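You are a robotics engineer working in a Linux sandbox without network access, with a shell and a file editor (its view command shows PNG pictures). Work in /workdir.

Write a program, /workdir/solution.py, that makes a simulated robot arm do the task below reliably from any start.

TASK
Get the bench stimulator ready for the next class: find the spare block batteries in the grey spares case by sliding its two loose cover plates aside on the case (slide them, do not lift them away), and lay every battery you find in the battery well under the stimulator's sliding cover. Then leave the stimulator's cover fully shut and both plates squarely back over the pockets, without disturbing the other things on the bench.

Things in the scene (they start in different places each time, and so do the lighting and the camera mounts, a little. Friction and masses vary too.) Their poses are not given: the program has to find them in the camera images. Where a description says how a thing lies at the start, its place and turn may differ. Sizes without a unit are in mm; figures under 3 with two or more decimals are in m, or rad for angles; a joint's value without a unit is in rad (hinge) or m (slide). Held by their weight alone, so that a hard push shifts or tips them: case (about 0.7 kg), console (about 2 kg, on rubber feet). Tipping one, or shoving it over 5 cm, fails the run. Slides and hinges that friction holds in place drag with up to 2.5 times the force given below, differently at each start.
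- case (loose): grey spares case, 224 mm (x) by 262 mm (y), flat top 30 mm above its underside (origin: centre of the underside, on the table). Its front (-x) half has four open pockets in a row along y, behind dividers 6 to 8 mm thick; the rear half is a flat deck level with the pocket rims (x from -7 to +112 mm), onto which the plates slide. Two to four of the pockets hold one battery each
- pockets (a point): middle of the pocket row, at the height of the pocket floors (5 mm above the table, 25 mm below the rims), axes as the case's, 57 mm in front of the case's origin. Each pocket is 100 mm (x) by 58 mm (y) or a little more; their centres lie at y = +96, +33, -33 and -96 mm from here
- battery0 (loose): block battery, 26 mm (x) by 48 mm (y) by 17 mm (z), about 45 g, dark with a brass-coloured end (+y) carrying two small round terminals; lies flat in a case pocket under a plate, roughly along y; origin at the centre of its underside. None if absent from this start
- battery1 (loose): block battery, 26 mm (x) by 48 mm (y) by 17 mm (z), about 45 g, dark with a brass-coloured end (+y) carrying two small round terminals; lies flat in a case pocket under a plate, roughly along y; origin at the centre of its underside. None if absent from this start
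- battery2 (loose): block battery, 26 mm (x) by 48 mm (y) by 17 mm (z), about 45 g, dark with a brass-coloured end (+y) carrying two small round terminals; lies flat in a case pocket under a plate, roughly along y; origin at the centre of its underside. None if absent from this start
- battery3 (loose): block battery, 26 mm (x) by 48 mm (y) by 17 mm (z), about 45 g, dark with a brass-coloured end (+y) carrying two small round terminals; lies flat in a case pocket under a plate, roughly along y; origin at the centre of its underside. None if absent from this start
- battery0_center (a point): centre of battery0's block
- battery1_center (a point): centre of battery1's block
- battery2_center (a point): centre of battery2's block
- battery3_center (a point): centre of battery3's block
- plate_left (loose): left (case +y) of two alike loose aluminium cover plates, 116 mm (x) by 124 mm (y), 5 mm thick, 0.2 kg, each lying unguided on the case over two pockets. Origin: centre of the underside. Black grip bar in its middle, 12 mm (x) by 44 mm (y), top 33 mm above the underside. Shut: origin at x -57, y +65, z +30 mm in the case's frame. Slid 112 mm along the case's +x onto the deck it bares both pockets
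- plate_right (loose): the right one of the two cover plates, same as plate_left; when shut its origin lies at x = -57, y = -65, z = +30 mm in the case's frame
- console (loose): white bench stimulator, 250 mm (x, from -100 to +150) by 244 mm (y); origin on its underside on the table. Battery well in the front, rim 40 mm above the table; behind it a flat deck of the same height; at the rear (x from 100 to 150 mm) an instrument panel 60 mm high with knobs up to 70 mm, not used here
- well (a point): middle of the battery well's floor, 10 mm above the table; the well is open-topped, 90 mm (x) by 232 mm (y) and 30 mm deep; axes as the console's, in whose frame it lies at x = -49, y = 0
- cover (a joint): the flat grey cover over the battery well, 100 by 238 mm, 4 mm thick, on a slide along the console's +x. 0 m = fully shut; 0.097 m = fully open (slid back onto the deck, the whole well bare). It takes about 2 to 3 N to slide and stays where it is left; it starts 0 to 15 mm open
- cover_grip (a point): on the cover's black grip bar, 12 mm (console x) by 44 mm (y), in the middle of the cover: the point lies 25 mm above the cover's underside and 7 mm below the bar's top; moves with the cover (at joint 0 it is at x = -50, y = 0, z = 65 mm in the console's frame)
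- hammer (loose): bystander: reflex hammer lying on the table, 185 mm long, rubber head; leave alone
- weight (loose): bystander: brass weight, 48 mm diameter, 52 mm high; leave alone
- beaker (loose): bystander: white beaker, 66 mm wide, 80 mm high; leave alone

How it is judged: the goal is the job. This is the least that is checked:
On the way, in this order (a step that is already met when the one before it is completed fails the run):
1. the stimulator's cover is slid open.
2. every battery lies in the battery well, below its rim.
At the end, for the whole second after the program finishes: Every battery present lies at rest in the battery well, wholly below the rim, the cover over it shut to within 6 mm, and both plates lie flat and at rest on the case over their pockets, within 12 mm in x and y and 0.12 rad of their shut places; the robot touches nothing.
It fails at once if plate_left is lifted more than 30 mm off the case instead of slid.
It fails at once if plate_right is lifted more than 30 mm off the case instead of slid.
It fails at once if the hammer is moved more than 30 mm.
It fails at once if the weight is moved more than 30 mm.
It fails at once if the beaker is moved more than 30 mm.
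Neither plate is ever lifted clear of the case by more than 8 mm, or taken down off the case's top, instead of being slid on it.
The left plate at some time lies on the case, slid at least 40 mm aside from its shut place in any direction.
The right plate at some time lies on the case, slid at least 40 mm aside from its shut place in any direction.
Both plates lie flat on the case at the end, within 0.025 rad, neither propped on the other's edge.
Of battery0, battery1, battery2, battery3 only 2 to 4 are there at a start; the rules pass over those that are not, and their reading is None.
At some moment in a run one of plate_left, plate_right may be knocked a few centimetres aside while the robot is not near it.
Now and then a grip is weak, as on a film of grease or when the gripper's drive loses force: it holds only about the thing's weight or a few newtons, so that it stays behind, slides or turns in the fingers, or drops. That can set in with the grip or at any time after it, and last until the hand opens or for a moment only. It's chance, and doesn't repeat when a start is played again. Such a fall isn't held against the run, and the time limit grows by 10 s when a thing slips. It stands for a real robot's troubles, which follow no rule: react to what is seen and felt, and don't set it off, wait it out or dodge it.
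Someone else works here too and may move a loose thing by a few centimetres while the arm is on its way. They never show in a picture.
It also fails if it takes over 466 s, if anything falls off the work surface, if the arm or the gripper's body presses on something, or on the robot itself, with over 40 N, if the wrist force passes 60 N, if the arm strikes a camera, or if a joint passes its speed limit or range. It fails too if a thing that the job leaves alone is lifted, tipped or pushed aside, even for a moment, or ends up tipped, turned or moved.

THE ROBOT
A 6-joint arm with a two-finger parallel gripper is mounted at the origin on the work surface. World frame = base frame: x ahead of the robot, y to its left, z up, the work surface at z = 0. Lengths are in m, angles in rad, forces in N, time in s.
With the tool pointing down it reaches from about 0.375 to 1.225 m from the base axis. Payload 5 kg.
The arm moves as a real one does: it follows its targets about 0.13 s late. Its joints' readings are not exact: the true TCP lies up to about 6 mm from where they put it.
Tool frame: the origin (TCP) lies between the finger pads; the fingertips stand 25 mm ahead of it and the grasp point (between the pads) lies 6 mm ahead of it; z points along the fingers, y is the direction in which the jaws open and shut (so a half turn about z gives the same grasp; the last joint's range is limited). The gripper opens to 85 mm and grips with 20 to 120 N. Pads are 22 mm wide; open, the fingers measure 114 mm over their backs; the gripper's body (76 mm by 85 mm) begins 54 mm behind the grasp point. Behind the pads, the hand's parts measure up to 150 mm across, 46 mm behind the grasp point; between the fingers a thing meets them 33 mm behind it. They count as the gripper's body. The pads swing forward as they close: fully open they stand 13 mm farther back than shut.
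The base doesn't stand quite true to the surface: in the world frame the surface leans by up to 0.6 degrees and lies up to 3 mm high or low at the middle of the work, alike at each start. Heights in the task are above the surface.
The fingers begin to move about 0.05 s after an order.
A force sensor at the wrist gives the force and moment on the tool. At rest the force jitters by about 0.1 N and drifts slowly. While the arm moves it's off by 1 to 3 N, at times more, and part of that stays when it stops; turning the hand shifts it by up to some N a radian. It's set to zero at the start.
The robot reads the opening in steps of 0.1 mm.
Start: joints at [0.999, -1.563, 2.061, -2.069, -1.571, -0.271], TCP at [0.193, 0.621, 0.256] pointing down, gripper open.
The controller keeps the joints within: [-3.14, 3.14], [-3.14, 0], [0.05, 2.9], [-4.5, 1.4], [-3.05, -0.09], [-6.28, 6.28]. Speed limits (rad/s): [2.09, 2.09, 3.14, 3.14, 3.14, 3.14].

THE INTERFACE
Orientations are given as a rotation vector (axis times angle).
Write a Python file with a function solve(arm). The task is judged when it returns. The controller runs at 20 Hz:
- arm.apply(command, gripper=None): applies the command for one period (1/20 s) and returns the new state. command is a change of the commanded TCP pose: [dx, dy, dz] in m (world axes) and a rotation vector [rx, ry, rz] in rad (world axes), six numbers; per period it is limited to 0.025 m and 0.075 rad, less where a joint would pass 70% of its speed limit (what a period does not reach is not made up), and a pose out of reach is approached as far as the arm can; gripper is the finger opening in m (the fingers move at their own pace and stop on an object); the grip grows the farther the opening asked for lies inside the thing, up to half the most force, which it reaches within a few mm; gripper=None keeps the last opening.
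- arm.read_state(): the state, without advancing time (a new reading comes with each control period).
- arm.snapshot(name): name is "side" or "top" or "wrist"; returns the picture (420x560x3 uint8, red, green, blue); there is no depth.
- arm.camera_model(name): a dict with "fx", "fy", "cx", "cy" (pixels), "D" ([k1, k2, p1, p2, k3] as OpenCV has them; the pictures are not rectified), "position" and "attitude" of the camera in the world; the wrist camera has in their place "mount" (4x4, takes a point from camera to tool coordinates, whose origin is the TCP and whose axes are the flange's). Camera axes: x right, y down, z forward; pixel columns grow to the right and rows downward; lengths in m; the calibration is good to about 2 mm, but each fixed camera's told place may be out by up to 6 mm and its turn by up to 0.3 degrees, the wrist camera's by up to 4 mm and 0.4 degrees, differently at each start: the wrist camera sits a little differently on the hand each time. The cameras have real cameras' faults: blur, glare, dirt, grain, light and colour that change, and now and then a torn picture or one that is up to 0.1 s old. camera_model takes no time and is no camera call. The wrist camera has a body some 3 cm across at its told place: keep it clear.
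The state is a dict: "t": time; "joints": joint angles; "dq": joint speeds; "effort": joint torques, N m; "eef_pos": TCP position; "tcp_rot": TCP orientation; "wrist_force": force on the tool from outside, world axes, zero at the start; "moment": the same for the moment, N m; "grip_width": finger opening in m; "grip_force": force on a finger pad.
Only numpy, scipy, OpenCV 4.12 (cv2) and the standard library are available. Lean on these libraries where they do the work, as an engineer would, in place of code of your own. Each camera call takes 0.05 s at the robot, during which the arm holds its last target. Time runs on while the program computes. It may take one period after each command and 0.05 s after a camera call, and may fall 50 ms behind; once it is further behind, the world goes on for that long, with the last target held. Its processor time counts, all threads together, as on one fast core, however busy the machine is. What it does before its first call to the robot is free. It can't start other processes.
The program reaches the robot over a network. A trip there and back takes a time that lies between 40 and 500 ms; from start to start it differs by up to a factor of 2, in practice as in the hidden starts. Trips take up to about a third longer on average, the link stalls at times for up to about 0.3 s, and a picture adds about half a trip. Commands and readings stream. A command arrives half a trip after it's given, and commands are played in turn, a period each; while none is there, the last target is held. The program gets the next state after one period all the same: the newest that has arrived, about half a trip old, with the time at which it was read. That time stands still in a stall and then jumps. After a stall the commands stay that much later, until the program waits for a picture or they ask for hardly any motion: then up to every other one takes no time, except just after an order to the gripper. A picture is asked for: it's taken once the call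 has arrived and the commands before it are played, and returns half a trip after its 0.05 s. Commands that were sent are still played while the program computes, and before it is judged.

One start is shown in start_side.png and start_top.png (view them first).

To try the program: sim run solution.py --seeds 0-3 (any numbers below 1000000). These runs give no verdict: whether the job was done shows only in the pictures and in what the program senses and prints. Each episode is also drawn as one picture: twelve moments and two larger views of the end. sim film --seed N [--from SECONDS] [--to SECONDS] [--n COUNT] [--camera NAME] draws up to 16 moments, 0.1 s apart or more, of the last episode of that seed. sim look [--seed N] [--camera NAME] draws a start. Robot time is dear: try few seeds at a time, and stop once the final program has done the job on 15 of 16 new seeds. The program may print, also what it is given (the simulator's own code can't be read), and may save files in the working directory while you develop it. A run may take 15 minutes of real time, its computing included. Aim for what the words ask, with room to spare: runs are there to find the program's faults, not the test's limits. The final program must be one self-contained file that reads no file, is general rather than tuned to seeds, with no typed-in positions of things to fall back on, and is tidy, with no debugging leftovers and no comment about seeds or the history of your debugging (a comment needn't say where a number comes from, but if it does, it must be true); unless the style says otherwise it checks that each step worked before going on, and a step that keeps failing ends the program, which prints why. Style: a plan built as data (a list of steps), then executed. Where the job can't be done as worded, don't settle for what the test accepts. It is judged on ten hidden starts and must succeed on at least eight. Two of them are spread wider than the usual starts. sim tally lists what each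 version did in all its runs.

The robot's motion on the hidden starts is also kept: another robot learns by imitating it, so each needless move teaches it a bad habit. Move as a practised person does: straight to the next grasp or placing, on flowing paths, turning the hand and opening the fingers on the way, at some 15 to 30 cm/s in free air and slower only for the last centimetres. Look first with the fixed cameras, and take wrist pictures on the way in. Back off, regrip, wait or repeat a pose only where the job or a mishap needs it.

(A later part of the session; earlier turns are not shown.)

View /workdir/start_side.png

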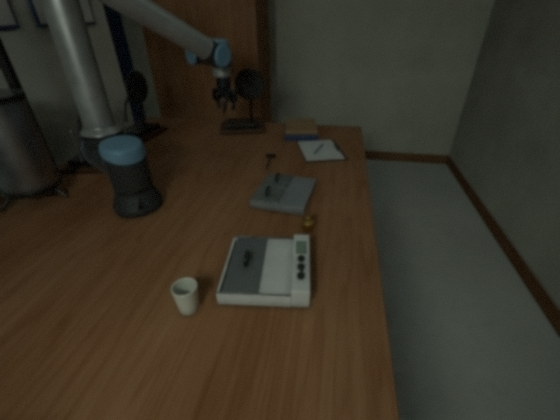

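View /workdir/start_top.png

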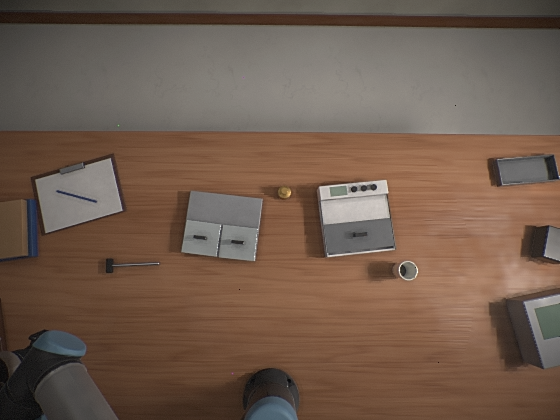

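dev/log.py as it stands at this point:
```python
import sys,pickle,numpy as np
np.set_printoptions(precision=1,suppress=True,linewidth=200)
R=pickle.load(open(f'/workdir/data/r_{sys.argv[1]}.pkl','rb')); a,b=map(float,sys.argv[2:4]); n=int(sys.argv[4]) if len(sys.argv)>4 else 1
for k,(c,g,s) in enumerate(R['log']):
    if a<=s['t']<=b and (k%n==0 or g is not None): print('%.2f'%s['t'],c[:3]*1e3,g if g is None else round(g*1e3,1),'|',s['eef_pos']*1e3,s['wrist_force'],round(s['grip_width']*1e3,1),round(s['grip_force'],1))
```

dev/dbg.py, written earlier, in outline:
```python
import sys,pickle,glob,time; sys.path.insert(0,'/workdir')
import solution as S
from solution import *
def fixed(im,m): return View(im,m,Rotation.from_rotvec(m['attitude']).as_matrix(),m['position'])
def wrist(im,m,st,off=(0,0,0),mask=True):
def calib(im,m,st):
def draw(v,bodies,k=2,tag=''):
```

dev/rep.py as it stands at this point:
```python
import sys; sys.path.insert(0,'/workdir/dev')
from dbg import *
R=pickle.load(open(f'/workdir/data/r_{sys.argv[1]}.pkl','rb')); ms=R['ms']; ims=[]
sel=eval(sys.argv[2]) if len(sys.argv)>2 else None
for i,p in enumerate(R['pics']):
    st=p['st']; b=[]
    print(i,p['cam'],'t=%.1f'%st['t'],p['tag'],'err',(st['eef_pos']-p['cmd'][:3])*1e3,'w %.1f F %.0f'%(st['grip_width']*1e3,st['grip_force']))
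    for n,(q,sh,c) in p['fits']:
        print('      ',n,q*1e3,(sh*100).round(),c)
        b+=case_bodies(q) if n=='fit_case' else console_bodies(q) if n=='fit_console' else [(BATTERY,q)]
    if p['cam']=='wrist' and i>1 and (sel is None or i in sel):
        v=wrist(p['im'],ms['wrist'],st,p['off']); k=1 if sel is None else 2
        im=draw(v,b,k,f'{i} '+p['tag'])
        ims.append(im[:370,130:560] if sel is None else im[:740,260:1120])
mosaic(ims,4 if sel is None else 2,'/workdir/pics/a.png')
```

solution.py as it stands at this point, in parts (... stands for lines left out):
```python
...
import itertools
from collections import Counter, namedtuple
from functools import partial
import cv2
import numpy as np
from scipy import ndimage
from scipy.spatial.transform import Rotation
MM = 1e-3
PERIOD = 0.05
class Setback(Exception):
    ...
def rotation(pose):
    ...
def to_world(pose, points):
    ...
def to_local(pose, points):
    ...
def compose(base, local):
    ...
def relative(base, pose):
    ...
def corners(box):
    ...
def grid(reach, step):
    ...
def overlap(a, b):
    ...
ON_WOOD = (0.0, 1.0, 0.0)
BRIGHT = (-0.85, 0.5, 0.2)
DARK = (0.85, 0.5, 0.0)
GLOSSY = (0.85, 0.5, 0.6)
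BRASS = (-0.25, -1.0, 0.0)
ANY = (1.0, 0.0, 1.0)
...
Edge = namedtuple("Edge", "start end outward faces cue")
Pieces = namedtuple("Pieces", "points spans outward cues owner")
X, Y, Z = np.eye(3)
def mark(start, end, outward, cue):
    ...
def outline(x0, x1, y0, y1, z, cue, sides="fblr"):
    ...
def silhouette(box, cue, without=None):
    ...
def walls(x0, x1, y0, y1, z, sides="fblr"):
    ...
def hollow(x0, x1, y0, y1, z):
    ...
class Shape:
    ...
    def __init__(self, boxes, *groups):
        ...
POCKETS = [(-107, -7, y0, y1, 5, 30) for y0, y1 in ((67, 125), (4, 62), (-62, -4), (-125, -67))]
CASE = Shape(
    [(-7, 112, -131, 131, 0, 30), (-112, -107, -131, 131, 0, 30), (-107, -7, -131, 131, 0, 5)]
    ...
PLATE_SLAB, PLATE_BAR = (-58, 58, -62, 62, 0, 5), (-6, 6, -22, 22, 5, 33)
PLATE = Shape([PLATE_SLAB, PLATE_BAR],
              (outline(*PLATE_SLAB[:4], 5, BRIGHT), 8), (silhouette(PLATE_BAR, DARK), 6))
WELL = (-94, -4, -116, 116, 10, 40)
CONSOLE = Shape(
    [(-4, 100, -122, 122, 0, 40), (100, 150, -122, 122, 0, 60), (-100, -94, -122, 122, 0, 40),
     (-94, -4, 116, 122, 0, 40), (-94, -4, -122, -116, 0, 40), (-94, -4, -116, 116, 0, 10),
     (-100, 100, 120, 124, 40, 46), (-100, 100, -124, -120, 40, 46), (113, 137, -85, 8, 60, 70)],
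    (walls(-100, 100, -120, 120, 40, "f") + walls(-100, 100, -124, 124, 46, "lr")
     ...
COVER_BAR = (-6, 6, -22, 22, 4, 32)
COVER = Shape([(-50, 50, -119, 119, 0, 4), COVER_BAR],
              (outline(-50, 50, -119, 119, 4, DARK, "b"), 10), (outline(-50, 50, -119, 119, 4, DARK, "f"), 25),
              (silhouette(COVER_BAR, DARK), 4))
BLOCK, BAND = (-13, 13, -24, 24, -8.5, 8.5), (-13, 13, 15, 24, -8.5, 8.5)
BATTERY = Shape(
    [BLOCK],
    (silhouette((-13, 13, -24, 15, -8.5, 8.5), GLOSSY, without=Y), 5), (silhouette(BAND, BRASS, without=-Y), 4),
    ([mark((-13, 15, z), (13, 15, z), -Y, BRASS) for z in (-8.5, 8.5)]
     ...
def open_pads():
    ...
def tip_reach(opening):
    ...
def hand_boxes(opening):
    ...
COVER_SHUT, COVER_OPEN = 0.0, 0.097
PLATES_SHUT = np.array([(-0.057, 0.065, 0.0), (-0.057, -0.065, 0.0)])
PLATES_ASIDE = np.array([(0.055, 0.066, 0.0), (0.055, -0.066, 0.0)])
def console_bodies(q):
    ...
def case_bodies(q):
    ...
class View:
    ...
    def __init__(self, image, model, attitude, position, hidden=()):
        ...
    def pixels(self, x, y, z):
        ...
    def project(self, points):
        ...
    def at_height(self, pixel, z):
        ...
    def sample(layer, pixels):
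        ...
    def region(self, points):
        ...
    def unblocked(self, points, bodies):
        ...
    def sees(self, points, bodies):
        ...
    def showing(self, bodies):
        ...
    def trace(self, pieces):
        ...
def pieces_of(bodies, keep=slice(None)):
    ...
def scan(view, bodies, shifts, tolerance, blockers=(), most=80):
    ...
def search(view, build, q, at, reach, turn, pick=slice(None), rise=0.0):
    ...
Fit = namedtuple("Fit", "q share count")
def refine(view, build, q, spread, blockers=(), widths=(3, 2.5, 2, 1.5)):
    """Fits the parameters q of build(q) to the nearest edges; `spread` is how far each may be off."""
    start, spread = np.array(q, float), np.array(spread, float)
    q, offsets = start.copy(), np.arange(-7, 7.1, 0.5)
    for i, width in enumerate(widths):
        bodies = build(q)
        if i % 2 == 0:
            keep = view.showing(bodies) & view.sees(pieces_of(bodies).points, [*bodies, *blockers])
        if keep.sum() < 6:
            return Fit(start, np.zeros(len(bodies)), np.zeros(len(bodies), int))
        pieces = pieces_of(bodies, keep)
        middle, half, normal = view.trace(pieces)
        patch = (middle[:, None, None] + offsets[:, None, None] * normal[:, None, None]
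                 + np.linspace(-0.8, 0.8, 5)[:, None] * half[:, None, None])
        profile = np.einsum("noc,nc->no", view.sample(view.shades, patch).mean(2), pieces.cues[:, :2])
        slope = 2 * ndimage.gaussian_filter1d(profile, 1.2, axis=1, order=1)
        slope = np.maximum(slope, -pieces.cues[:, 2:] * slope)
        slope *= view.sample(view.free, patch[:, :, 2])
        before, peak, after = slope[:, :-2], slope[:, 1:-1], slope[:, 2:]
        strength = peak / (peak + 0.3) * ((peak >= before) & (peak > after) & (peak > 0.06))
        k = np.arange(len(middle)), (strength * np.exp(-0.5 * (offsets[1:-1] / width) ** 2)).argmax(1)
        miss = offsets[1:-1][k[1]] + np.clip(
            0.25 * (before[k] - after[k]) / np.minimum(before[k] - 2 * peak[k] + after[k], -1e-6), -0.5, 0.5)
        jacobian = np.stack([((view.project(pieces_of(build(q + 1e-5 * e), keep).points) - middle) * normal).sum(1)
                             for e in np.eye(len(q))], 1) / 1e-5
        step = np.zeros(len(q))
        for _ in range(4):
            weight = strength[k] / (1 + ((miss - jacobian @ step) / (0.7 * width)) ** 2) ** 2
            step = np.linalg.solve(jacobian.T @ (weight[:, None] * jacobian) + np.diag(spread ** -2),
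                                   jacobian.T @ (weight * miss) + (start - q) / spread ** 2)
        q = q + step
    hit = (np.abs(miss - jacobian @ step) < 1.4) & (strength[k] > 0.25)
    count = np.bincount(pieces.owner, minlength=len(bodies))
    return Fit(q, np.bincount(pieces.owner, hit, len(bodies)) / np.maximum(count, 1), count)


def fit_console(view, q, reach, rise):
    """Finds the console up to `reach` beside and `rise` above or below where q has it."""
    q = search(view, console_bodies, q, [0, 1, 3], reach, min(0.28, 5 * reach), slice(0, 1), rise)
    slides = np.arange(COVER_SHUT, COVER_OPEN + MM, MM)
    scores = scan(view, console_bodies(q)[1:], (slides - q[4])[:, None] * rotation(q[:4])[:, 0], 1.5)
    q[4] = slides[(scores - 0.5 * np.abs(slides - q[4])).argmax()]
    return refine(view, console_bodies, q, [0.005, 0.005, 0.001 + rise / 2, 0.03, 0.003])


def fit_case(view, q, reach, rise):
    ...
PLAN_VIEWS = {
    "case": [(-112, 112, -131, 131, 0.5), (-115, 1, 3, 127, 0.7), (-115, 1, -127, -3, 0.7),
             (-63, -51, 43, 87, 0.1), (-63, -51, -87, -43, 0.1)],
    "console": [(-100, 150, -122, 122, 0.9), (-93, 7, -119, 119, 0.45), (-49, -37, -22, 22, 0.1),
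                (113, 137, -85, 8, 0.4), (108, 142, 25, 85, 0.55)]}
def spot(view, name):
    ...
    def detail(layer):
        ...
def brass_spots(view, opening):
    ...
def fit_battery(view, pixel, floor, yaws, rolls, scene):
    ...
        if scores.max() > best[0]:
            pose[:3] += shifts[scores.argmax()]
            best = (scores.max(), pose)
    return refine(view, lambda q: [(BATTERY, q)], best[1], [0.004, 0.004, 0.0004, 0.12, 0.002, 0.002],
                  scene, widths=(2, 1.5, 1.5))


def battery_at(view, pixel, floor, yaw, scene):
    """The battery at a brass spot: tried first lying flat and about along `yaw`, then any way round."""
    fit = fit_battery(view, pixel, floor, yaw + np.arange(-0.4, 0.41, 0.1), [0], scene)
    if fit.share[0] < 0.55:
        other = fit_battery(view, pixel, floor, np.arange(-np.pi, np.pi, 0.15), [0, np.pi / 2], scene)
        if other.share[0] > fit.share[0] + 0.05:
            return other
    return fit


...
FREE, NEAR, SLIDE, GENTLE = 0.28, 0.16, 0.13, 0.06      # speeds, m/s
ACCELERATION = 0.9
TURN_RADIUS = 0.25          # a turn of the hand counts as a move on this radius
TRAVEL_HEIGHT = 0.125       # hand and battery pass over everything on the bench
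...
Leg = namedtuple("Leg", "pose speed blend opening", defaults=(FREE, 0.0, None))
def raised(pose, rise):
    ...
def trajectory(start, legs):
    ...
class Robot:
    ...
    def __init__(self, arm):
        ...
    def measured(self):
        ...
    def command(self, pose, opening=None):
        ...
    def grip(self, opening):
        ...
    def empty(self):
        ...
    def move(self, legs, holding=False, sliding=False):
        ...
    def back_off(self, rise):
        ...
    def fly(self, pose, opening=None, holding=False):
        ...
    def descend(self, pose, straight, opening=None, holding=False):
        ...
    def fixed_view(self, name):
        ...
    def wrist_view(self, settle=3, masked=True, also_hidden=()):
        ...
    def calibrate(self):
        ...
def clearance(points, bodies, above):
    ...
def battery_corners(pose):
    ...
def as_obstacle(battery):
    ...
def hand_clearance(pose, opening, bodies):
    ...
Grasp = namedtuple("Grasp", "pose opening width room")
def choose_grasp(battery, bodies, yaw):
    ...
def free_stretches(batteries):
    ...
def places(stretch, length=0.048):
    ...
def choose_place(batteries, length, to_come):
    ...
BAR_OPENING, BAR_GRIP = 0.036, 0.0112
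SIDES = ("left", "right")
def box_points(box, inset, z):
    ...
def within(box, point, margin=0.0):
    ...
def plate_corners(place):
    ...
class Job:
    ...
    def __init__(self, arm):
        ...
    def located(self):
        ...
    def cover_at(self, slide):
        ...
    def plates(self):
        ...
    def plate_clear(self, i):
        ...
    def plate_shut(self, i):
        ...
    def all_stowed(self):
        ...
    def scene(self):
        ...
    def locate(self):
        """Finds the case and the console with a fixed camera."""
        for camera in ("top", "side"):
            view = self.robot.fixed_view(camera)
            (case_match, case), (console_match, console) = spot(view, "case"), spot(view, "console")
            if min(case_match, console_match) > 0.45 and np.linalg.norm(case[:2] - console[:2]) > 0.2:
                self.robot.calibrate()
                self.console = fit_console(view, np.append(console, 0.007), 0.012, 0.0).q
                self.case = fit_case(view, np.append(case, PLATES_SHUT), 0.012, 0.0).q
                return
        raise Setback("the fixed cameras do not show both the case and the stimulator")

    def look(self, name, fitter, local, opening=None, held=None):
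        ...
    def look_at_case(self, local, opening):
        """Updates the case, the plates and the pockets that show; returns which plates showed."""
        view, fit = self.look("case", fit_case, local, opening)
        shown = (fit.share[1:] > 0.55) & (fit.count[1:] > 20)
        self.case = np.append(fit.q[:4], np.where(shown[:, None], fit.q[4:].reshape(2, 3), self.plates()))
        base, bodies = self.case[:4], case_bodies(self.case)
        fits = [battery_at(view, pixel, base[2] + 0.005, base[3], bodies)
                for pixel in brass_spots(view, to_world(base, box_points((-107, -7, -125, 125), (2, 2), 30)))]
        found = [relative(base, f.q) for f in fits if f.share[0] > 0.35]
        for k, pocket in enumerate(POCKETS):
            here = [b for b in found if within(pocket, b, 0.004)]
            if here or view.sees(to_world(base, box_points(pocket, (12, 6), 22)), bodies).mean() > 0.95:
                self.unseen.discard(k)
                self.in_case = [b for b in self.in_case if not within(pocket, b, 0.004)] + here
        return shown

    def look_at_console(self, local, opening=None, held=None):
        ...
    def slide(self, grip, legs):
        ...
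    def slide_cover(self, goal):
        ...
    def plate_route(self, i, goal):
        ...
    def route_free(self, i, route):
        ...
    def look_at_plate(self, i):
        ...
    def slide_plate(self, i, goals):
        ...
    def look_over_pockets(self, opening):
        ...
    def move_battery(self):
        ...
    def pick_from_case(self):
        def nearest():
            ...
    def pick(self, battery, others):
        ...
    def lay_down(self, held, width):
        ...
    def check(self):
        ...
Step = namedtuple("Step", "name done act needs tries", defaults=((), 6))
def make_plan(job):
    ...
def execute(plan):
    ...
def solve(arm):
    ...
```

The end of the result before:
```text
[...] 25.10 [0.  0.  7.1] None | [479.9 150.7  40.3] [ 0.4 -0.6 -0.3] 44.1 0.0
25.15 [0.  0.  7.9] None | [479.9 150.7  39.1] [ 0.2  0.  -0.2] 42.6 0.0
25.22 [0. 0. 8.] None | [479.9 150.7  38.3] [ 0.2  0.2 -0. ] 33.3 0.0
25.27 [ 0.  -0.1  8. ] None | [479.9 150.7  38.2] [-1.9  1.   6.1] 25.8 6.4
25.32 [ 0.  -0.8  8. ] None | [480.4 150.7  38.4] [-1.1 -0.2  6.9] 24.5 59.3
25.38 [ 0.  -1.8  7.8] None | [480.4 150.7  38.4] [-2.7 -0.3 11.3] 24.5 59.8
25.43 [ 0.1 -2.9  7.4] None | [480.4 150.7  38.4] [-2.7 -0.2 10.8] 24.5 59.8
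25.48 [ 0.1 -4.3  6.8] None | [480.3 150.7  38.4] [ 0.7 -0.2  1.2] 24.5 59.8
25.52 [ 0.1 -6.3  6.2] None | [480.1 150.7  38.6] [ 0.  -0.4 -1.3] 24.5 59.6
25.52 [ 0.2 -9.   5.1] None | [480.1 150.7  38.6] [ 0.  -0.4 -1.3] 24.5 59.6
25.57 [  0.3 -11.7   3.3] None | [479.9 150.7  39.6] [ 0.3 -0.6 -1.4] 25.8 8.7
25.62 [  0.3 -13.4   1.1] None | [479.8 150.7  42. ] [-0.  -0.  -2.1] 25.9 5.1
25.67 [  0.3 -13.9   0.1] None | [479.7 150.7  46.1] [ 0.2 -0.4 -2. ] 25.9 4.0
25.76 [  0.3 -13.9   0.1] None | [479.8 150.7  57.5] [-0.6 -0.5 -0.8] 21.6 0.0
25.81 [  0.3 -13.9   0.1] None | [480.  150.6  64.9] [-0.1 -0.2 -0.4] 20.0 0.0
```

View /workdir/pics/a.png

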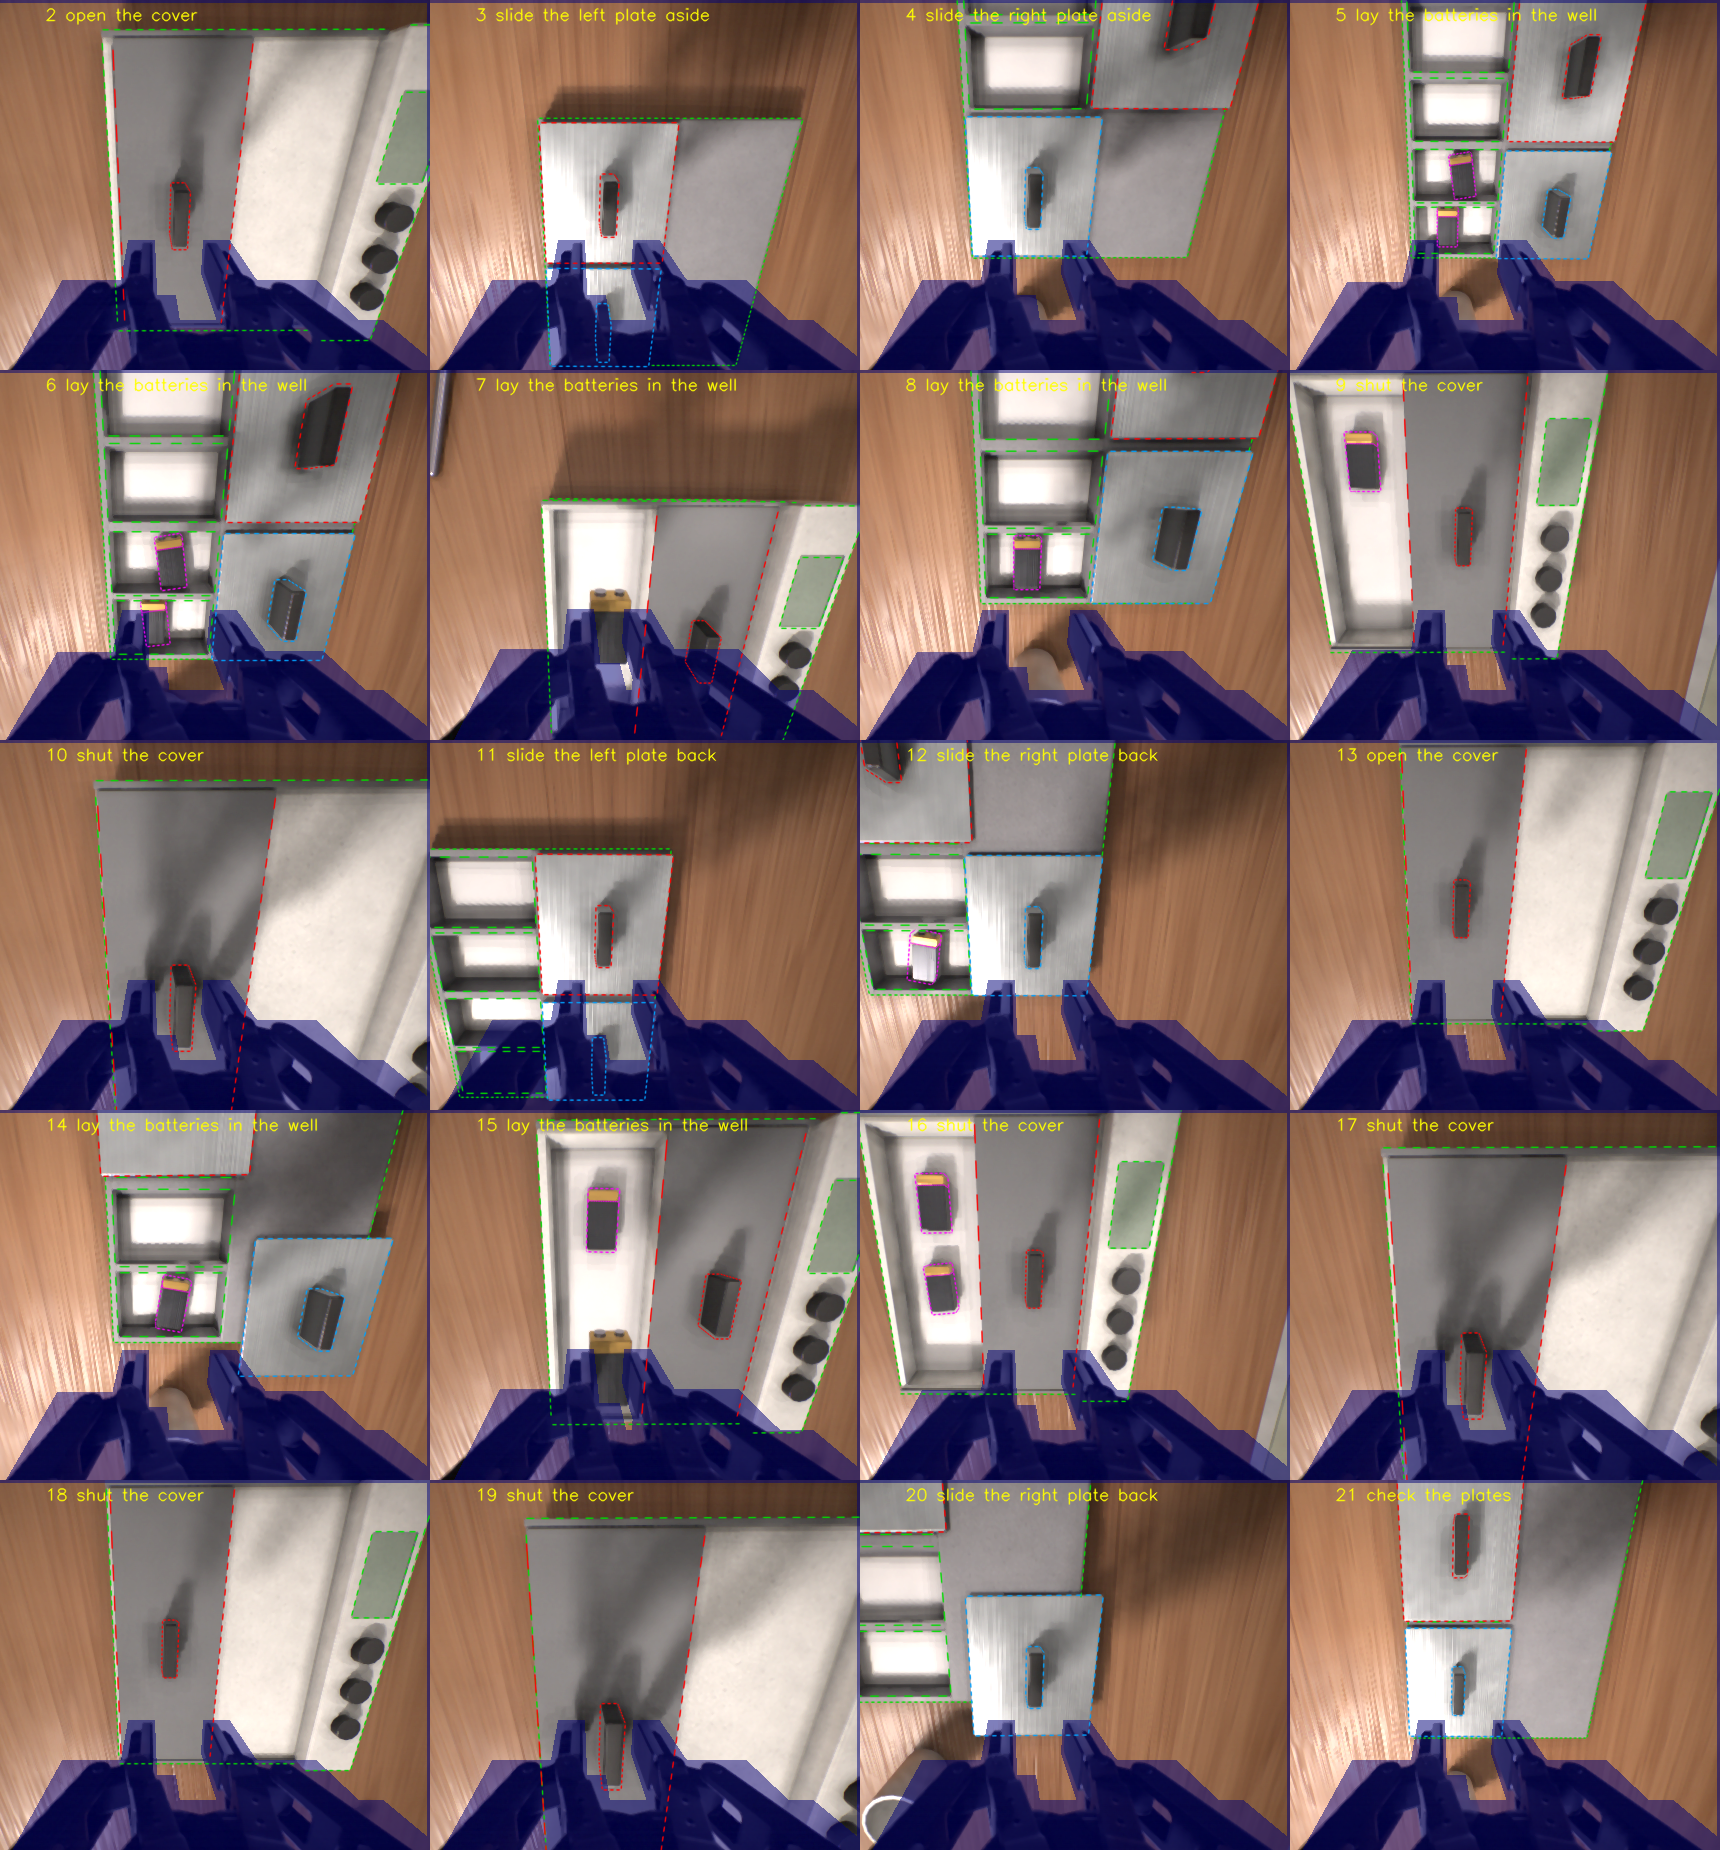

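```bash
cd /workdir; python3 dev/log.py 4296242 27.2 30 2; echo;  python3 dev/log.py 4296242 33.8 35.6; echo; python3 dev/log.py 4296242 71 73.6 1; python3 dev/rep.py 4296242 "[7,15,6,17]" >/dev/null
```

View /workdir/pics/a.png

```text
27.32 [ 0.   0.1 -0.4] 24.5 | [562.7 332.5 132.3] [ 0.1 -0.4 -0.5] 24.0 64.8
27.38 [ 0.   0.6 -1.4] None | [562.7 332.5 132.3] [ 0.1 -0.4 -0.5] 24.0 64.8
27.39 [ 0.1  2.1 -5.1] None | [562.7 332.5 132.3] [ 0.  -0.4 -0.4] 24.0 64.8
27.45 [ 0.2  2.6 -7.4] None | [562.7 332.5 132.3] [ 0.1 -0.3 -0.4] 24.0 64.8
27.67 [ 0.1  1.5 -7.9] None | [562.7 332.5 132.3] [ 0.  -0.4 -0.4] 24.0 64.8
27.78 [ 0.   0.2 -8. ] None | [562.7 332.5 132.3] [ 0.1 -0.4 -0.6] 24.0 64.8
27.88 [ 0.   0.  -6.1] None | [562.7 332.5 132.3] [ 0.  -0.4 -0.5] 24.3 55.8
27.98 [ 0.   0.  -3.3] None | [562.8 332.8 131.6] [ 0.3 -0.4  0.6] 24.8 42.1
28.07 [ 0.   0.  -2.6] None | [563.1 334.5 127.6] [-1.2 -0.8  1.4] 24.8 42.1
28.18 [ 0.   0.  -0.7] None | [563.4 338.9 116.5] [-0.4  0.4  0.6] 24.8 42.1
28.28 [0. 0. 0.] 36.0 | [563.6 343.1 102.2] [-0.3  0.7 -0.8] 24.8 42.1
28.39 [0. 0. 0.] None | [563.7 345.7  85.4] [ 0.7  0.  -0.5] 24.8 42.1
28.48 [0. 0. 0.] None | [563.6 346.3  71.8] [-0.4  0.4 -1.5] 24.8 42.1
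28.53 [0.  0.  1.5] None | [563.5 346.3  65.7] [-0.4  0.1 -1.1] 24.8 42.1
28.63 [0.  0.  5.6] None | [563.5 346.4  57. ] [-0.7 -0.1 -1. ] 24.8 42.1
28.79 [-0.  -0.  10.1] None | [563.7 346.4  49.3] [-0.1  0.1  4.6] 26.1 2.0
28.89 [-0.4 -3.1 11.4] None | [563.6 346.4  47.9] [-0.3 -0.4 -0.2] 35.9 0.0
28.99 [-1.1 -7.6  7.3] 44.0 | [563.6 346.4  47.6] [-0.1 -0.2 -0.1] 36.0 0.0
29.09 [ -1.7 -12.1   2.8] None | [563.6 346.4  47.8] [-0.  -0.4 -0.7] 36.0 0.0
29.18 [ -2.  -13.9   0. ] None | [563.5 346.4  50.1] [-0.8 -0.7 -1.3] 36.0 0.0
29.27 [ -2.  -13.9   0. ] None | [563.4 346.3  56.7] [-0.1  0.3 -1.8] 36.0 0.0
29.37 [ -2.  -13.9   0. ] None | [563.5 346.1  72. ] [-1.2  0.  -0.9] 36.0 0.0
29.45 [ -2.  -13.9   0. ] None | [563.4 343.7  89.4] [-0.3  0.7  0.2] 36.0 0.0
29.55 [ -2.  -13.9   0. ] None | [562.4 334.3 108.5] [1.2 1.3 0.6] 43.6 0.0
29.57 [ -2.  -13.9   0. ] None | [562.1 331.9 111.1] [0.7 1.2 1.6] 43.9 0.0
29.67 [ -2.  -13.9   0. ] None | [559.4 312.6 121.4] [-0.3  1.4  0.4] 44.1 0.0
29.87 [ -2.  -13.9   0. ] None | [551.7 259.9 125.1] [-0.8 -0.2 -0.2] 44.1 0.0
29.99 [ -2.  -13.9   0. ] None | [546.8 225.3 125.2] [0.7 0.5 0.5] 44.1 0.0

33.84 [ 0.   0.  -0.5] None | [ 456.3 -384.9   88.7] [-0.9 -0.5  0.4] 40.0 0.0
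33.89 [ 0.   0.  -0.1] None | [ 456.2 -382.9   81. ] [-1.  -0.5 -0.2] 40.0 0.0
33.94 [0. 0. 0.] 20.0 | [ 456.1 -381.6   73.3] [-0.3 -0.8  0.3] 40.0 0.0
33.94 [0. 0. 0.] None | [ 456.1 -381.6   73.3] [-0.3 -0.8  0.3] 40.0 0.0
33.94 [0. 0. 0.] None | [ 456.1 -381.6   73.3] [-0.3 -0.8  0.3] 40.0 0.0
34.10 [0. 0. 0.] None | [ 455.9 -380.3   52.1] [-0.4  0.4 -0.7] 40.0 0.0
34.15 [0. 0. 0.] None | [ 455.8 -380.2   47.6] [-0.3  0.1 -0. ] 40.0 0.0
34.20 [0. 0. 0.] None | [ 455.8 -380.2   44. ] [-0.1 -0.2  0.2] 40.0 0.0
34.25 [0.  0.  0.4] None | [ 455.8 -380.2   41. ] [0.3 0.  0.2] 40.0 0.0
34.30 [0.  0.  1.5] None | [ 455.8 -380.2   38.7] [ 0.  -0.1 -0.2] 40.0 0.0
34.35 [0.  0.  3.4] None | [ 455.8 -380.2   37.2] [-0.3 -0.2 -0.2] 40.0 0.0
34.41 [0.  0.  5.5] None | [ 455.8 -380.2   36.3] [-0.4 -0.4 -0.6] 39.5 0.0
34.46 [0.  0.  7.1] None | [ 455.8 -380.2   36. ] [-0.1 -0.3 -0.3] 32.8 0.0
34.51 [0.  0.  7.9] None | [ 455.9 -380.3   35.8] [-2.1  2.5 12.8] 25.5 12.0
34.55 [-0.   0.  -2.7] None | [ 456.1 -380.6   36.1] [-0.5  0.5  4.2] 24.5 59.5
34.58 [-0.   0.  -2.7] None | [ 456.1 -380.6   36.1] [-0.4  0.6  6.2] 24.5 59.6
34.62 [-0.   0.  -2.7] None | [ 456.1 -380.6   36.1] [-0.7  0.6  6.7] 24.5 59.6
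34.67 [-0.   0.  -2.7] None | [ 456.1 -380.6   36.1] [-0.6  0.6  6.5] 24.5 59.6
34.73 [-0.   0.  -2.7] None | [ 456.1 -380.6   36.1] [ 0.3 -0.8  1.8] 24.5 59.2
34.78 [0.  0.  0.4] None | [ 455.9 -380.3   36.3] [ 0.1 -0.3 -0.9] 25.2 29.1
34.83 [0.  0.  1.5] None | [ 455.8 -380.2   37.3] [ 0.3 -0.6 -1.6] 25.3 24.1
34.87 [0.  0.  3.4] None | [ 455.8 -380.1   38.7] [-0.3 -0.3 -1.7] 25.3 23.4
34.92 [0.  0.  5.6] None | [ 455.7 -380.1   42.2] [ 0.1 -0.4 -2.1] 25.3 23.1
34.97 [0.  0.  7.9] None | [ 455.7 -380.1   47.4] [-0.9  0.6 -1.9] 25.3 23.1
35.02 [ 0.   0.  10.1] None | [ 455.8 -380.3   53.3] [0.1 0.9 0.6] 25.3 23.1
35.06 [ 0.3  1.  11.7] None | [ 456.1 -380.5   56.4] [-0.5 -0.2  1. ] 25.3 23.1
35.11 [ 0.9  3.  11.6] None | [ 456.2 -380.7   57.1] [-0.2 -0.2  0.5] 25.3 23.1
35.16 [ 1.6  5.3 10. ] None | [ 456.1 -380.5   55.8] [-0.1 -0.1 -0.3] 25.3 23.1
35.25 [2.3 7.5 7.7] 36.0 | [ 455.9 -380.3   51.6] [ 0.2 -0.5 -1.3] 25.3 23.1
35.30 [3.  9.8 5.6] None | [ 455.8 -380.2   49.7] [-0.1 -0.3 -1.4] 25.3 23.1
35.35 [ 3.6 11.8  3.3] None | [ 455.7 -380.1   49.2] [-0.1 -0.1 -1.4] 25.3 23.1
35.40 [ 4.  13.   1.2] None | [ 455.7 -380.    50.2] [-0.2  0.  -1.3] 25.3 23.1
35.45 [ 4.1 13.4  0.7] None | [ 455.6 -380.    53.1] [ 0.3  0.  -1.6] 25.3 23.1
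35.50 [ 4.1 13.4  0.7] None | [ 455.6 -380.    57.9] [ 0.3 -0.5 -2.7] 25.3 23.1
35.55 [ 4.1 13.4  0.7] None | [ 455.7 -380.    64.9] [-0.3 -1.1 -2.3] 25.3 23.1
35.60 [ 4.1 13.4  0.7] None | [ 455.8 -379.8   73.9] [-1.7 -1.2 -1.9] 25.3 23.1

71.03 [0. 0. 0.] None | [649.1 268.4 114.8] [-0.3  0.7 -1. ] 36.0 0.0
71.08 [0. 0. 0.] None | [649.5 270.1 110.8] [-1.2  0.4  0.2] 36.0 0.0
71.12 [0. 0. 0.] None | [649.8 271.1 105.9] [-0.1  0.8  0.1] 36.0 0.0
71.24 [0. 0. 0.] None | [649.8 271.7  94.6] [-0.9  0.4 -0.7] 36.0 0.0
71.29 [0. 0. 0.] None | [649.7 271.8  90.8] [ 0.1 -0.1 -0.2] 36.0 0.0
71.34 [-0.4  0.1  0. ] None | [649.7 271.8  87.7] [-0.2  0.4 -0.6] 36.0 0.0
71.39 [-1.5  0.2 -0. ] None | [649.7 271.8  85.2] [-0.5 -0.3 -0.5] 36.0 0.0
71.45 [-3.3  0.5 -0. ] None | [649.7 271.8  83.3] [0.3 0.2 0. ] 34.6 0.0
71.50 [-5.1  0.7 -0. ] None | [649.7 271.8  82.5] [-0.3 -0.1 -0.3] 27.6 0.0
71.55 [-6.1  0.9 -0. ] None | [649.7 271.8  82.1] [-0.2 -0.4 -0.1] 20.2 0.0
71.60 [-6.4  0.9 -0. ] None | [649.7 271.8  82. ] [-4.7  0.6  2.5] 12.8 1.8
71.60 [-6.4  0.9  0. ] None | [649.7 271.8  82. ] [-4.7  0.6  2.5] 12.8 1.8
71.63 [-6.4  0.9  0. ] None | [649.7 271.8  82. ] [-5.1 -1.2  5.9] 11.7 18.8
71.68 [-6.4  0.9  0. ] None | [649.7 271.8  82. ] [-4.8 -0.9  5.4] 11.7 19.9
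71.73 [-6.4  0.9  0. ] None | [649.7 271.8  82. ] [-4.7 -1.1  5.2] 11.7 19.9
71.81 [-6.4  0.9  0. ] None | [649.7 271.8  82. ] [-4.6 -1.   5. ] 11.7 19.9
71.86 [-6.4  0.9  0. ] None | [649.7 271.8  82. ] [-2.  -1.1  3.2] 11.7 19.7
71.91 [-6.4  0.9  0. ] None | [649.4 271.9  82.1] [ 5.9 -0.8 -4. ] 11.7 19.1
71.95 [-6.4  0.9 -0. ] None | [648.6 272.   82.1] [ 5.6 -0.5 -4.2] 11.7 19.2
72.00 [-6.   0.9 -0. ] None | [646.2 272.3  82.1] [ 6.1 -0.6 -4. ] 11.7 19.2
72.05 [-4.9  0.7 -0. ] None | [642.3 272.9  82. ] [ 5.3 -1.6 -4.8] 11.7 19.2
72.15 [-3.8  0.6 -0. ] None | [631.8 274.4  82. ] [ 5.2 -2.  -3. ] 11.7 19.2
72.20 [-2.7  0.4 -0. ] None | [626.  275.2  81.9] [ 5.  -2.7 -4.3] 11.7 19.2
72.22 [-1.8  0.3 -0. ] None | [624.  275.5  81.9] [ 5.7 -2.4 -4.6] 11.7 19.2
72.22 [-0.8  0.1 -0. ] None | [624.  275.5  81.9] [ 5.7 -2.4 -4.6] 11.7 19.2
72.24 [-0.2  0.  -0. ] None | [621.  275.9  81.9] [ 5.1 -1.8 -3.9] 11.7 19.1
72.29 [0. 0. 0.] None | [614.7 276.8  81.9] [ 5.6 -2.6 -4.4] 11.7 19.1
72.34 [0. 0. 0.] 36.0 | [608.3 277.7  81.9] [ 5.2 -3.7 -4.2] 11.7 19.1
72.51 [0. 0. 0.] None | [586.8 280.9  81.9] [ 4.7 -2.4 -7.4] 11.7 18.9
72.53 [0. 0. 0.] None | [583.6 281.4  81.9] [ 4.6 -2.4 -7.5] 11.7 18.9
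72.58 [0. 0. 0.] None | [577.3 282.3  81.8] [ 3.6 -2.6 -6.7] 11.7 18.9
72.63 [0. 0. 0.] None | [571.6 283.1  81.8] [ 2.6 -2.8 -5.5] 11.7 19.0
72.68 [0. 0. 0.] None | [566.7 283.9  81.8] [ 4.6 -2.9 -6. ] 11.7 19.0
72.76 [0. 0. 0.] None | [561.1 284.7  81.8] [ 3.9 -3.9 -5.7] 11.7 19.0
73.42 [0.  0.  0.4] None | [555.3 285.7  81.8] [-0.1 -0.3  0.1] 36.0 0.0
73.56 [0.  0.  1.5] None | [555.3 285.7  81.8] [-0.2 -0.3 -0.1] 36.0 0.0
```

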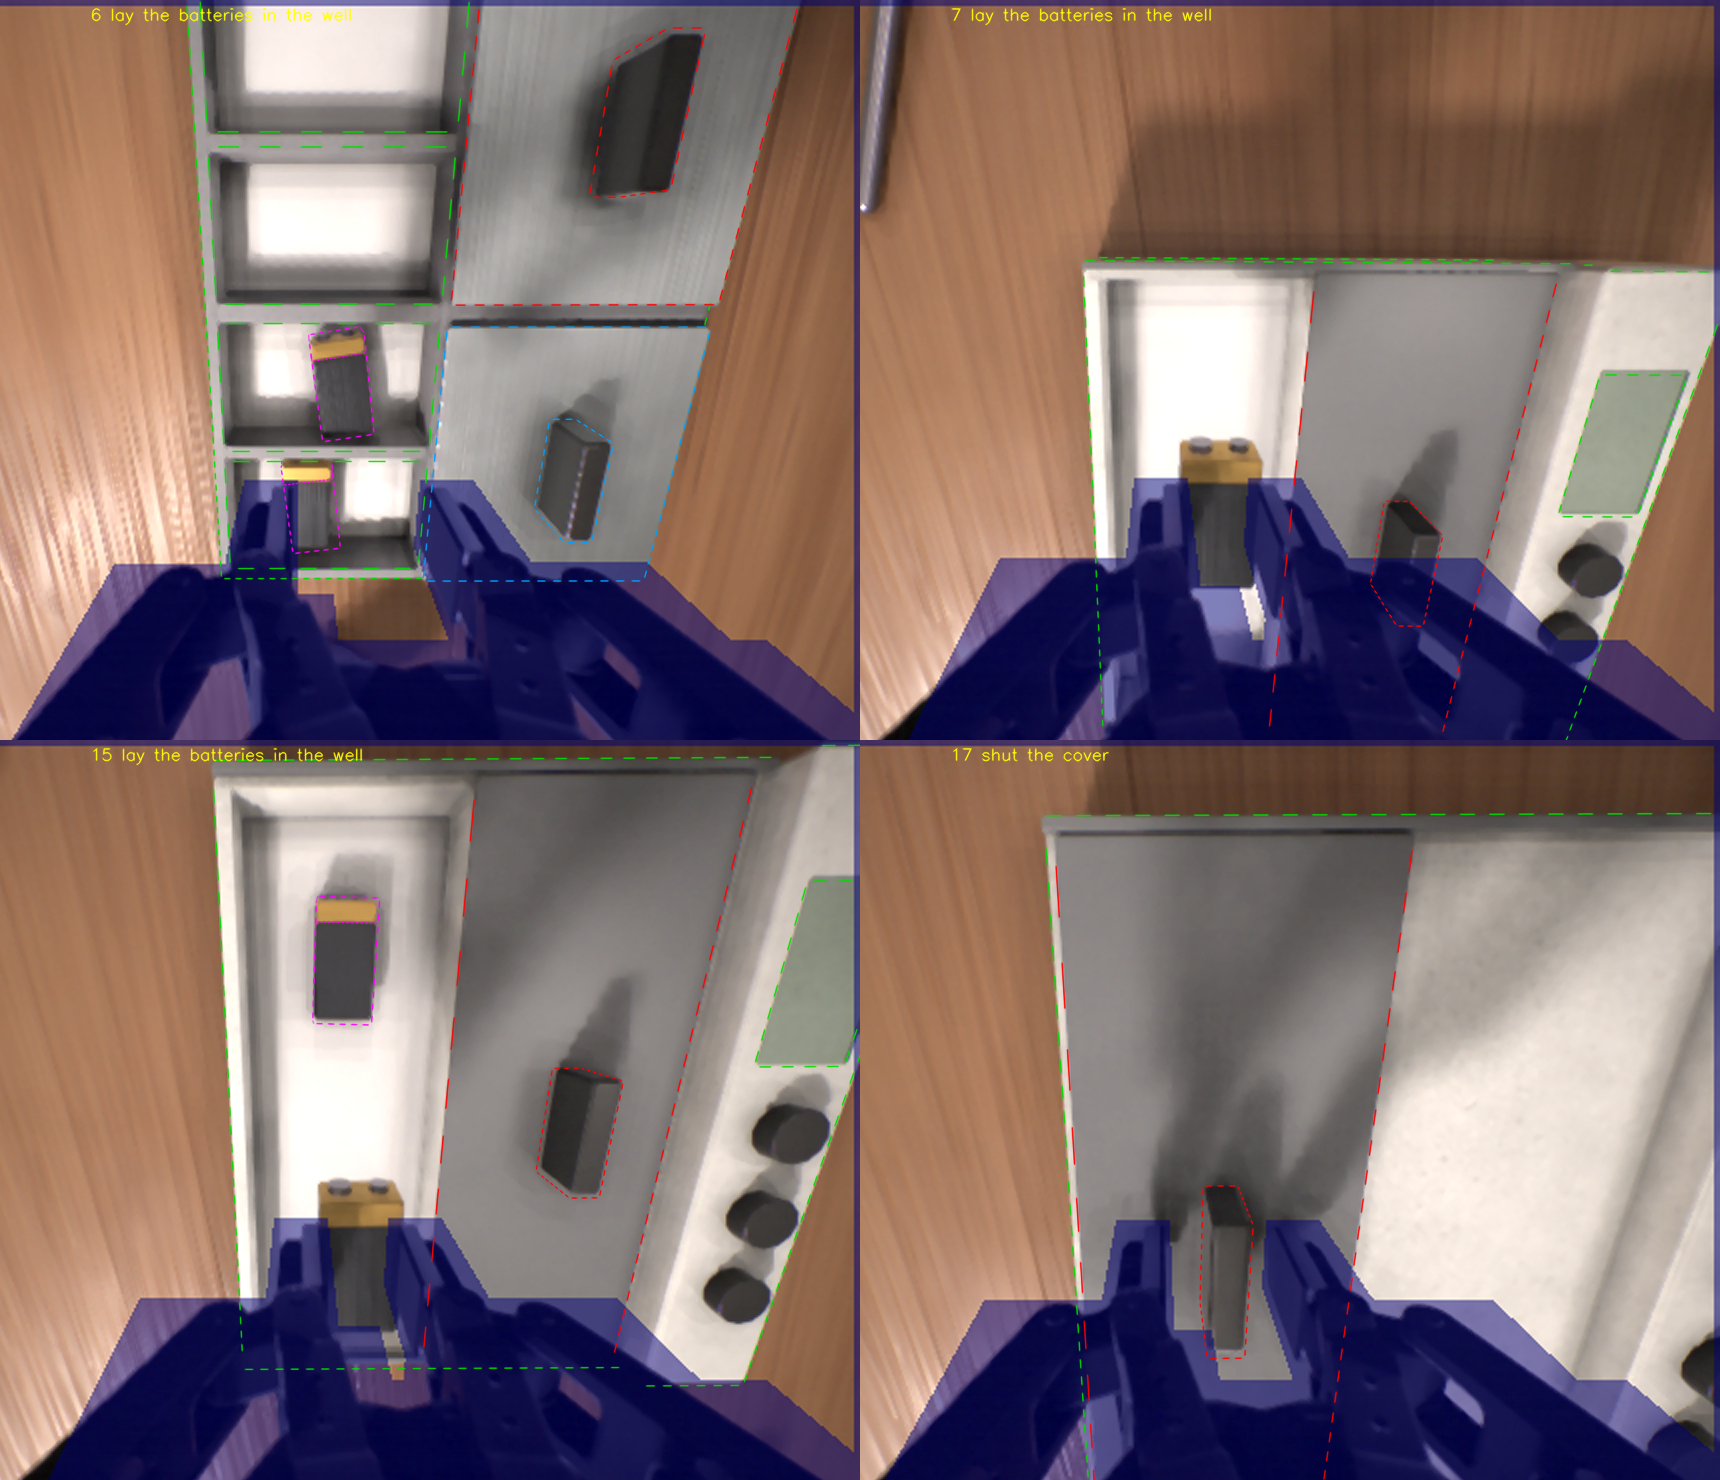

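```bash
cd /workdir; cat > dev/t7.py <<'E'
import sys; sys.path.insert(0,'/workdir/dev')
from dbg import *
from collections import defaultdict
from scipy import ndimage
# mean outward miss (mm) and hit rate per model edge, over recorded fits
acc=defaultdict(list)
for f in glob.glob('data/r_*.pkl'):
    R=pickle.load(open(f,'rb'))
    for p in R['pics'][2:]:
        if p['cam']!='wrist' or not p['fits']: continue
        v=wrist(p['im'],R['ms']['wrist'],p['st'],p['off']); b=[]
        for n,(q,sh,c) in p['fits']:
            if n in('fit_case','fit_console','battery_at'): b+=case_bodies(q) if n=='fit_case' else console_bodies(q) if n=='fit_console' else [(BATTERY,q)]
        keep=v.showing(b)&v.sees(pieces_of(b).points,b); pc=pieces_of(b,keep); m,h,n=v.trace(pc)
        loc=np.vstack([s.points for s,_ in b])[keep]; sp=np.vstack([s.spans for s,_ in b])[keep]
        off=np.arange(-3,3.1,.25); prof=np.einsum('noc,nc->no',v.sample(v.shades,m[:,None]+off[:,None]*n[:,None]),pc.cues[:,:2])
        sl=4*ndimage.gaussian_filter1d(prof,2,axis=1,order=1); sl=np.maximum(sl,-pc.cues[:,2:]*sl)
        for i in range(len(m)):
            nm=[k for k in('CASE','PLATE','CONSOLE','COVER','BATTERY') if getattr(S,k) is b[pc.owner[i]][0]][0]
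            ax=np.abs(sp[i]).argmax(); key=['%g'%round(x*1e3,1) for x in loc[i]]; key[ax]='*'
            d=np.linalg.norm(pc.points[i]-v.position)/245*1e3
            acc[nm,' '.join(key),tuple(pc.cues[i].tolist())].append((off[sl[i].argmax()]*d,sl[i].max()))
for k in sorted(acc):
    a=np.array(acc[k]); 
    if len(a)>25: g=a[a[:,1]>.15]; print(k,len(a),'strong %.0f%% med %.2f'%(100*len(g)/len(a),np.median(a[:,1])),'miss %.2f iqr %.2f'%(np.median(g[:,0]),np.subtract(*np.percentile(g[:,0],[75,25]))) if len(g) else '')
E
python3 dev/t7.py
```

```text
('BATTERY', '* -24 8.5', (0.85, 0.5, 0.6)) 69 strong 93% med 0.56 miss -1.93 iqr 2.26
('BATTERY', '* 15 8.5', (-0.25, -1.0, 0.0)) 191 strong 99% med 1.38 miss 0.00 iqr 0.23
('BATTERY', '* 24 -8.5', (-0.25, -1.0, 0.0)) 47 strong 100% med 0.58 miss -2.21 iqr 0.60
('BATTERY', '-13 * -8.5', (0.85, 0.5, 0.6)) 48 strong 88% med 0.74 miss 0.00 iqr 0.76
('BATTERY', '-13 * 8.5', (0.85, 0.5, 0.6)) 62 strong 92% med 0.65 miss -0.52 iqr 0.80
('BATTERY', '-13 15 *', (-0.25, -1.0, 0.0)) 66 strong 76% med 0.68 miss 0.00 iqr 0.25
('BATTERY', '-13 24 *', (-0.25, -1.0, 0.0)) 26 strong 65% med 0.28 miss -1.20 iqr 1.37
('BATTERY', '13 * -8.5', (0.85, 0.5, 0.6)) 40 strong 100% med 0.44 miss -0.44 iqr 3.23
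('BATTERY', '13 * 8.5', (0.85, 0.5, 0.6)) 80 strong 94% med 0.50 miss -0.29 iqr 0.71
('BATTERY', '13 15 *', (-0.25, -1.0, 0.0)) 59 strong 80% med 0.55 miss 0.26 iqr 0.81
('BATTERY', '13 24 *', (-0.25, -1.0, 0.0)) 34 strong 94% med 0.54 miss -1.96 iqr 0.71
('CASE', '* -125 30', (0.85, 0.5, 0.0)) 40 strong 100% med 1.20 miss 0.54 iqr 0.27
('CASE', '* -131 30', (0.0, 1.0, 0.0)) 221 strong 100% med 0.63 miss 0.00 iqr 0.24
('CASE', '* -4 30', (1.0, 0.0, 1.0)) 30 strong 100% med 0.74 miss -0.11 iqr 1.32
('CASE', '* -62 30', (0.85, 0.5, 0.0)) 50 strong 100% med 1.14 miss -2.12 iqr 0.31
('CASE', '* -67 30', (1.0, 0.0, 1.0)) 49 strong 98% med 0.70 miss 1.18 iqr 0.47
('CASE', '* 131 30', (0.0, 1.0, 0.0)) 111 strong 100% med 0.43 miss 0.00 iqr 0.23
('CASE', '* 4 30', (0.85, 0.5, 0.0)) 36 strong 83% med 1.19 miss -0.22 iqr 0.28
('CASE', '* 4 30', (1.0, 0.0, 1.0)) 35 strong 97% med 0.90 miss -0.93 iqr 1.39
('CASE', '* 62 30', (0.85, 0.5, 0.0)) 36 strong 17% med 0.02 miss -2.06 iqr 0.13
('CASE', '* 67 30', (1.0, 0.0, 1.0)) 36 strong 97% med 0.56 miss 0.91 iqr 0.48
('CASE', '-107 * 30', (0.85, 0.5, 0.0)) 114 strong 100% med 0.74 miss -0.23 iqr 0.47
('CASE', '-112 * 30', (0.0, 1.0, 0.0)) 374 strong 100% med 0.64 miss 0.22 iqr 0.27
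('CASE', '-7 * 30', (0.85, 0.5, 0.0)) 84 strong 75% med 0.43 miss 0.00 iqr 0.98
('CASE', '-7 * 30', (1.0, 0.0, 1.0)) 26 strong 96% med 1.02 miss 0.73 iqr 1.34
('CASE', '112 * 30', (0.0, 1.0, 0.0)) 196 strong 99% med 0.61 miss 0.29 iqr 0.46
('CONSOLE', '* -124 46', (0.0, 1.0, 0.0)) 33 strong 100% med 0.54 miss -1.13 iqr 0.56
('CONSOLE', '* 124 46', (0.0, 1.0, 0.0)) 144 strong 100% med 0.44 miss 0.00 iqr 0.04
('CONSOLE', '* 25 62', (0.85, 0.5, 0.0)) 32 strong 100% med 0.64 miss -0.28 iqr 2.13
('CONSOLE', '* 85 62', (0.85, 0.5, 0.0)) 26 strong 100% med 0.63 miss 0.00 iqr 2.59
('CONSOLE', '-100 * 40', (0.0, 1.0, 0.0)) 261 strong 100% med 0.55 miss 0.00 iqr 0.40
('CONSOLE', '108 * 62', (0.85, 0.5, 0.0)) 64 strong 100% med 0.68 miss -0.11 iqr 0.26
('CONSOLE', '143 * 62', (0.85, 0.5, 0.0)) 43 strong 100% med 0.91 miss 0.90 iqr 0.67
('CONSOLE', '150 * 60', (0.0, 1.0, 0.0)) 172 strong 100% med 0.55 miss 0.00 iqr 0.33
('COVER', '* -22 32', (0.85, 0.5, 0.0)) 27 strong 85% med 0.50 miss -0.21 iqr 1.79
('COVER', '* 22 4', (0.85, 0.5, 0.0)) 33 strong 88% med 0.38 miss 0.00 iqr 0.65
('COVER', '-50 * 4', (0.85, 0.5, 0.0)) 80 strong 89% med 0.74 miss 0.00 iqr 0.43
('COVER', '-6 * 4', (0.85, 0.5, 0.0)) 117 strong 87% med 0.48 miss -1.64 iqr 1.13
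('COVER', '-6 -22 *', (0.85, 0.5, 0.0)) 60 strong 97% med 0.54 miss -0.85 iqr 0.82
('COVER', '50 * 4', (0.85, 0.5, 0.0)) 180 strong 98% med 0.59 miss 0.00 iqr 0.44
('COVER', '6 * 32', (0.85, 0.5, 0.0)) 113 strong 75% med 0.57 miss -0.60 iqr 0.39
('COVER', '6 22 *', (0.85, 0.5, 0.0)) 77 strong 87% med 0.25 miss -1.31 iqr 1.28
('PLATE', '* -22 33', (0.85, 0.5, 0.0)) 28 strong 100% med 1.11 miss -1.22 iqr 0.50
('PLATE', '* -62 5', (-0.85, 0.5, 0.2)) 255 strong 100% med 0.91 miss 0.00 iqr 0.51
('PLATE', '* 22 5', (0.85, 0.5, 0.0)) 29 strong 76% med 0.35 miss -0.27 iqr 2.61
('PLATE', '* 62 5', (-0.85, 0.5, 0.2)) 216 strong 100% med 1.31 miss 0.00 iqr 0.21
('PLATE', '-58 * 5', (-0.85, 0.5, 0.2)) 326 strong 100% med 1.21 miss -0.21 iqr 0.28
('PLATE', '-6 * 5', (0.85, 0.5, 0.0)) 141 strong 97% med 0.67 miss -1.80 iqr 1.11
('PLATE', '-6 -22 *', (0.85, 0.5, 0.0)) 75 strong 100% med 0.88 miss -1.61 iqr 0.80
('PLATE', '58 * 5', (-0.85, 0.5, 0.2)) 318 strong 100% med 1.05 miss 0.00 iqr 0.57
('PLATE', '6 * 33', (0.85, 0.5, 0.0)) 139 strong 100% med 1.07 miss -0.74 iqr 0.60
('PLATE', '6 -22 *', (0.85, 0.5, 0.0)) 35 strong 94% med 1.01 miss -1.70 iqr 0.99
('PLATE', '6 22 *', (0.85, 0.5, 0.0)) 79 strong 63% med 0.46 miss -1.04 iqr 0.79
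```

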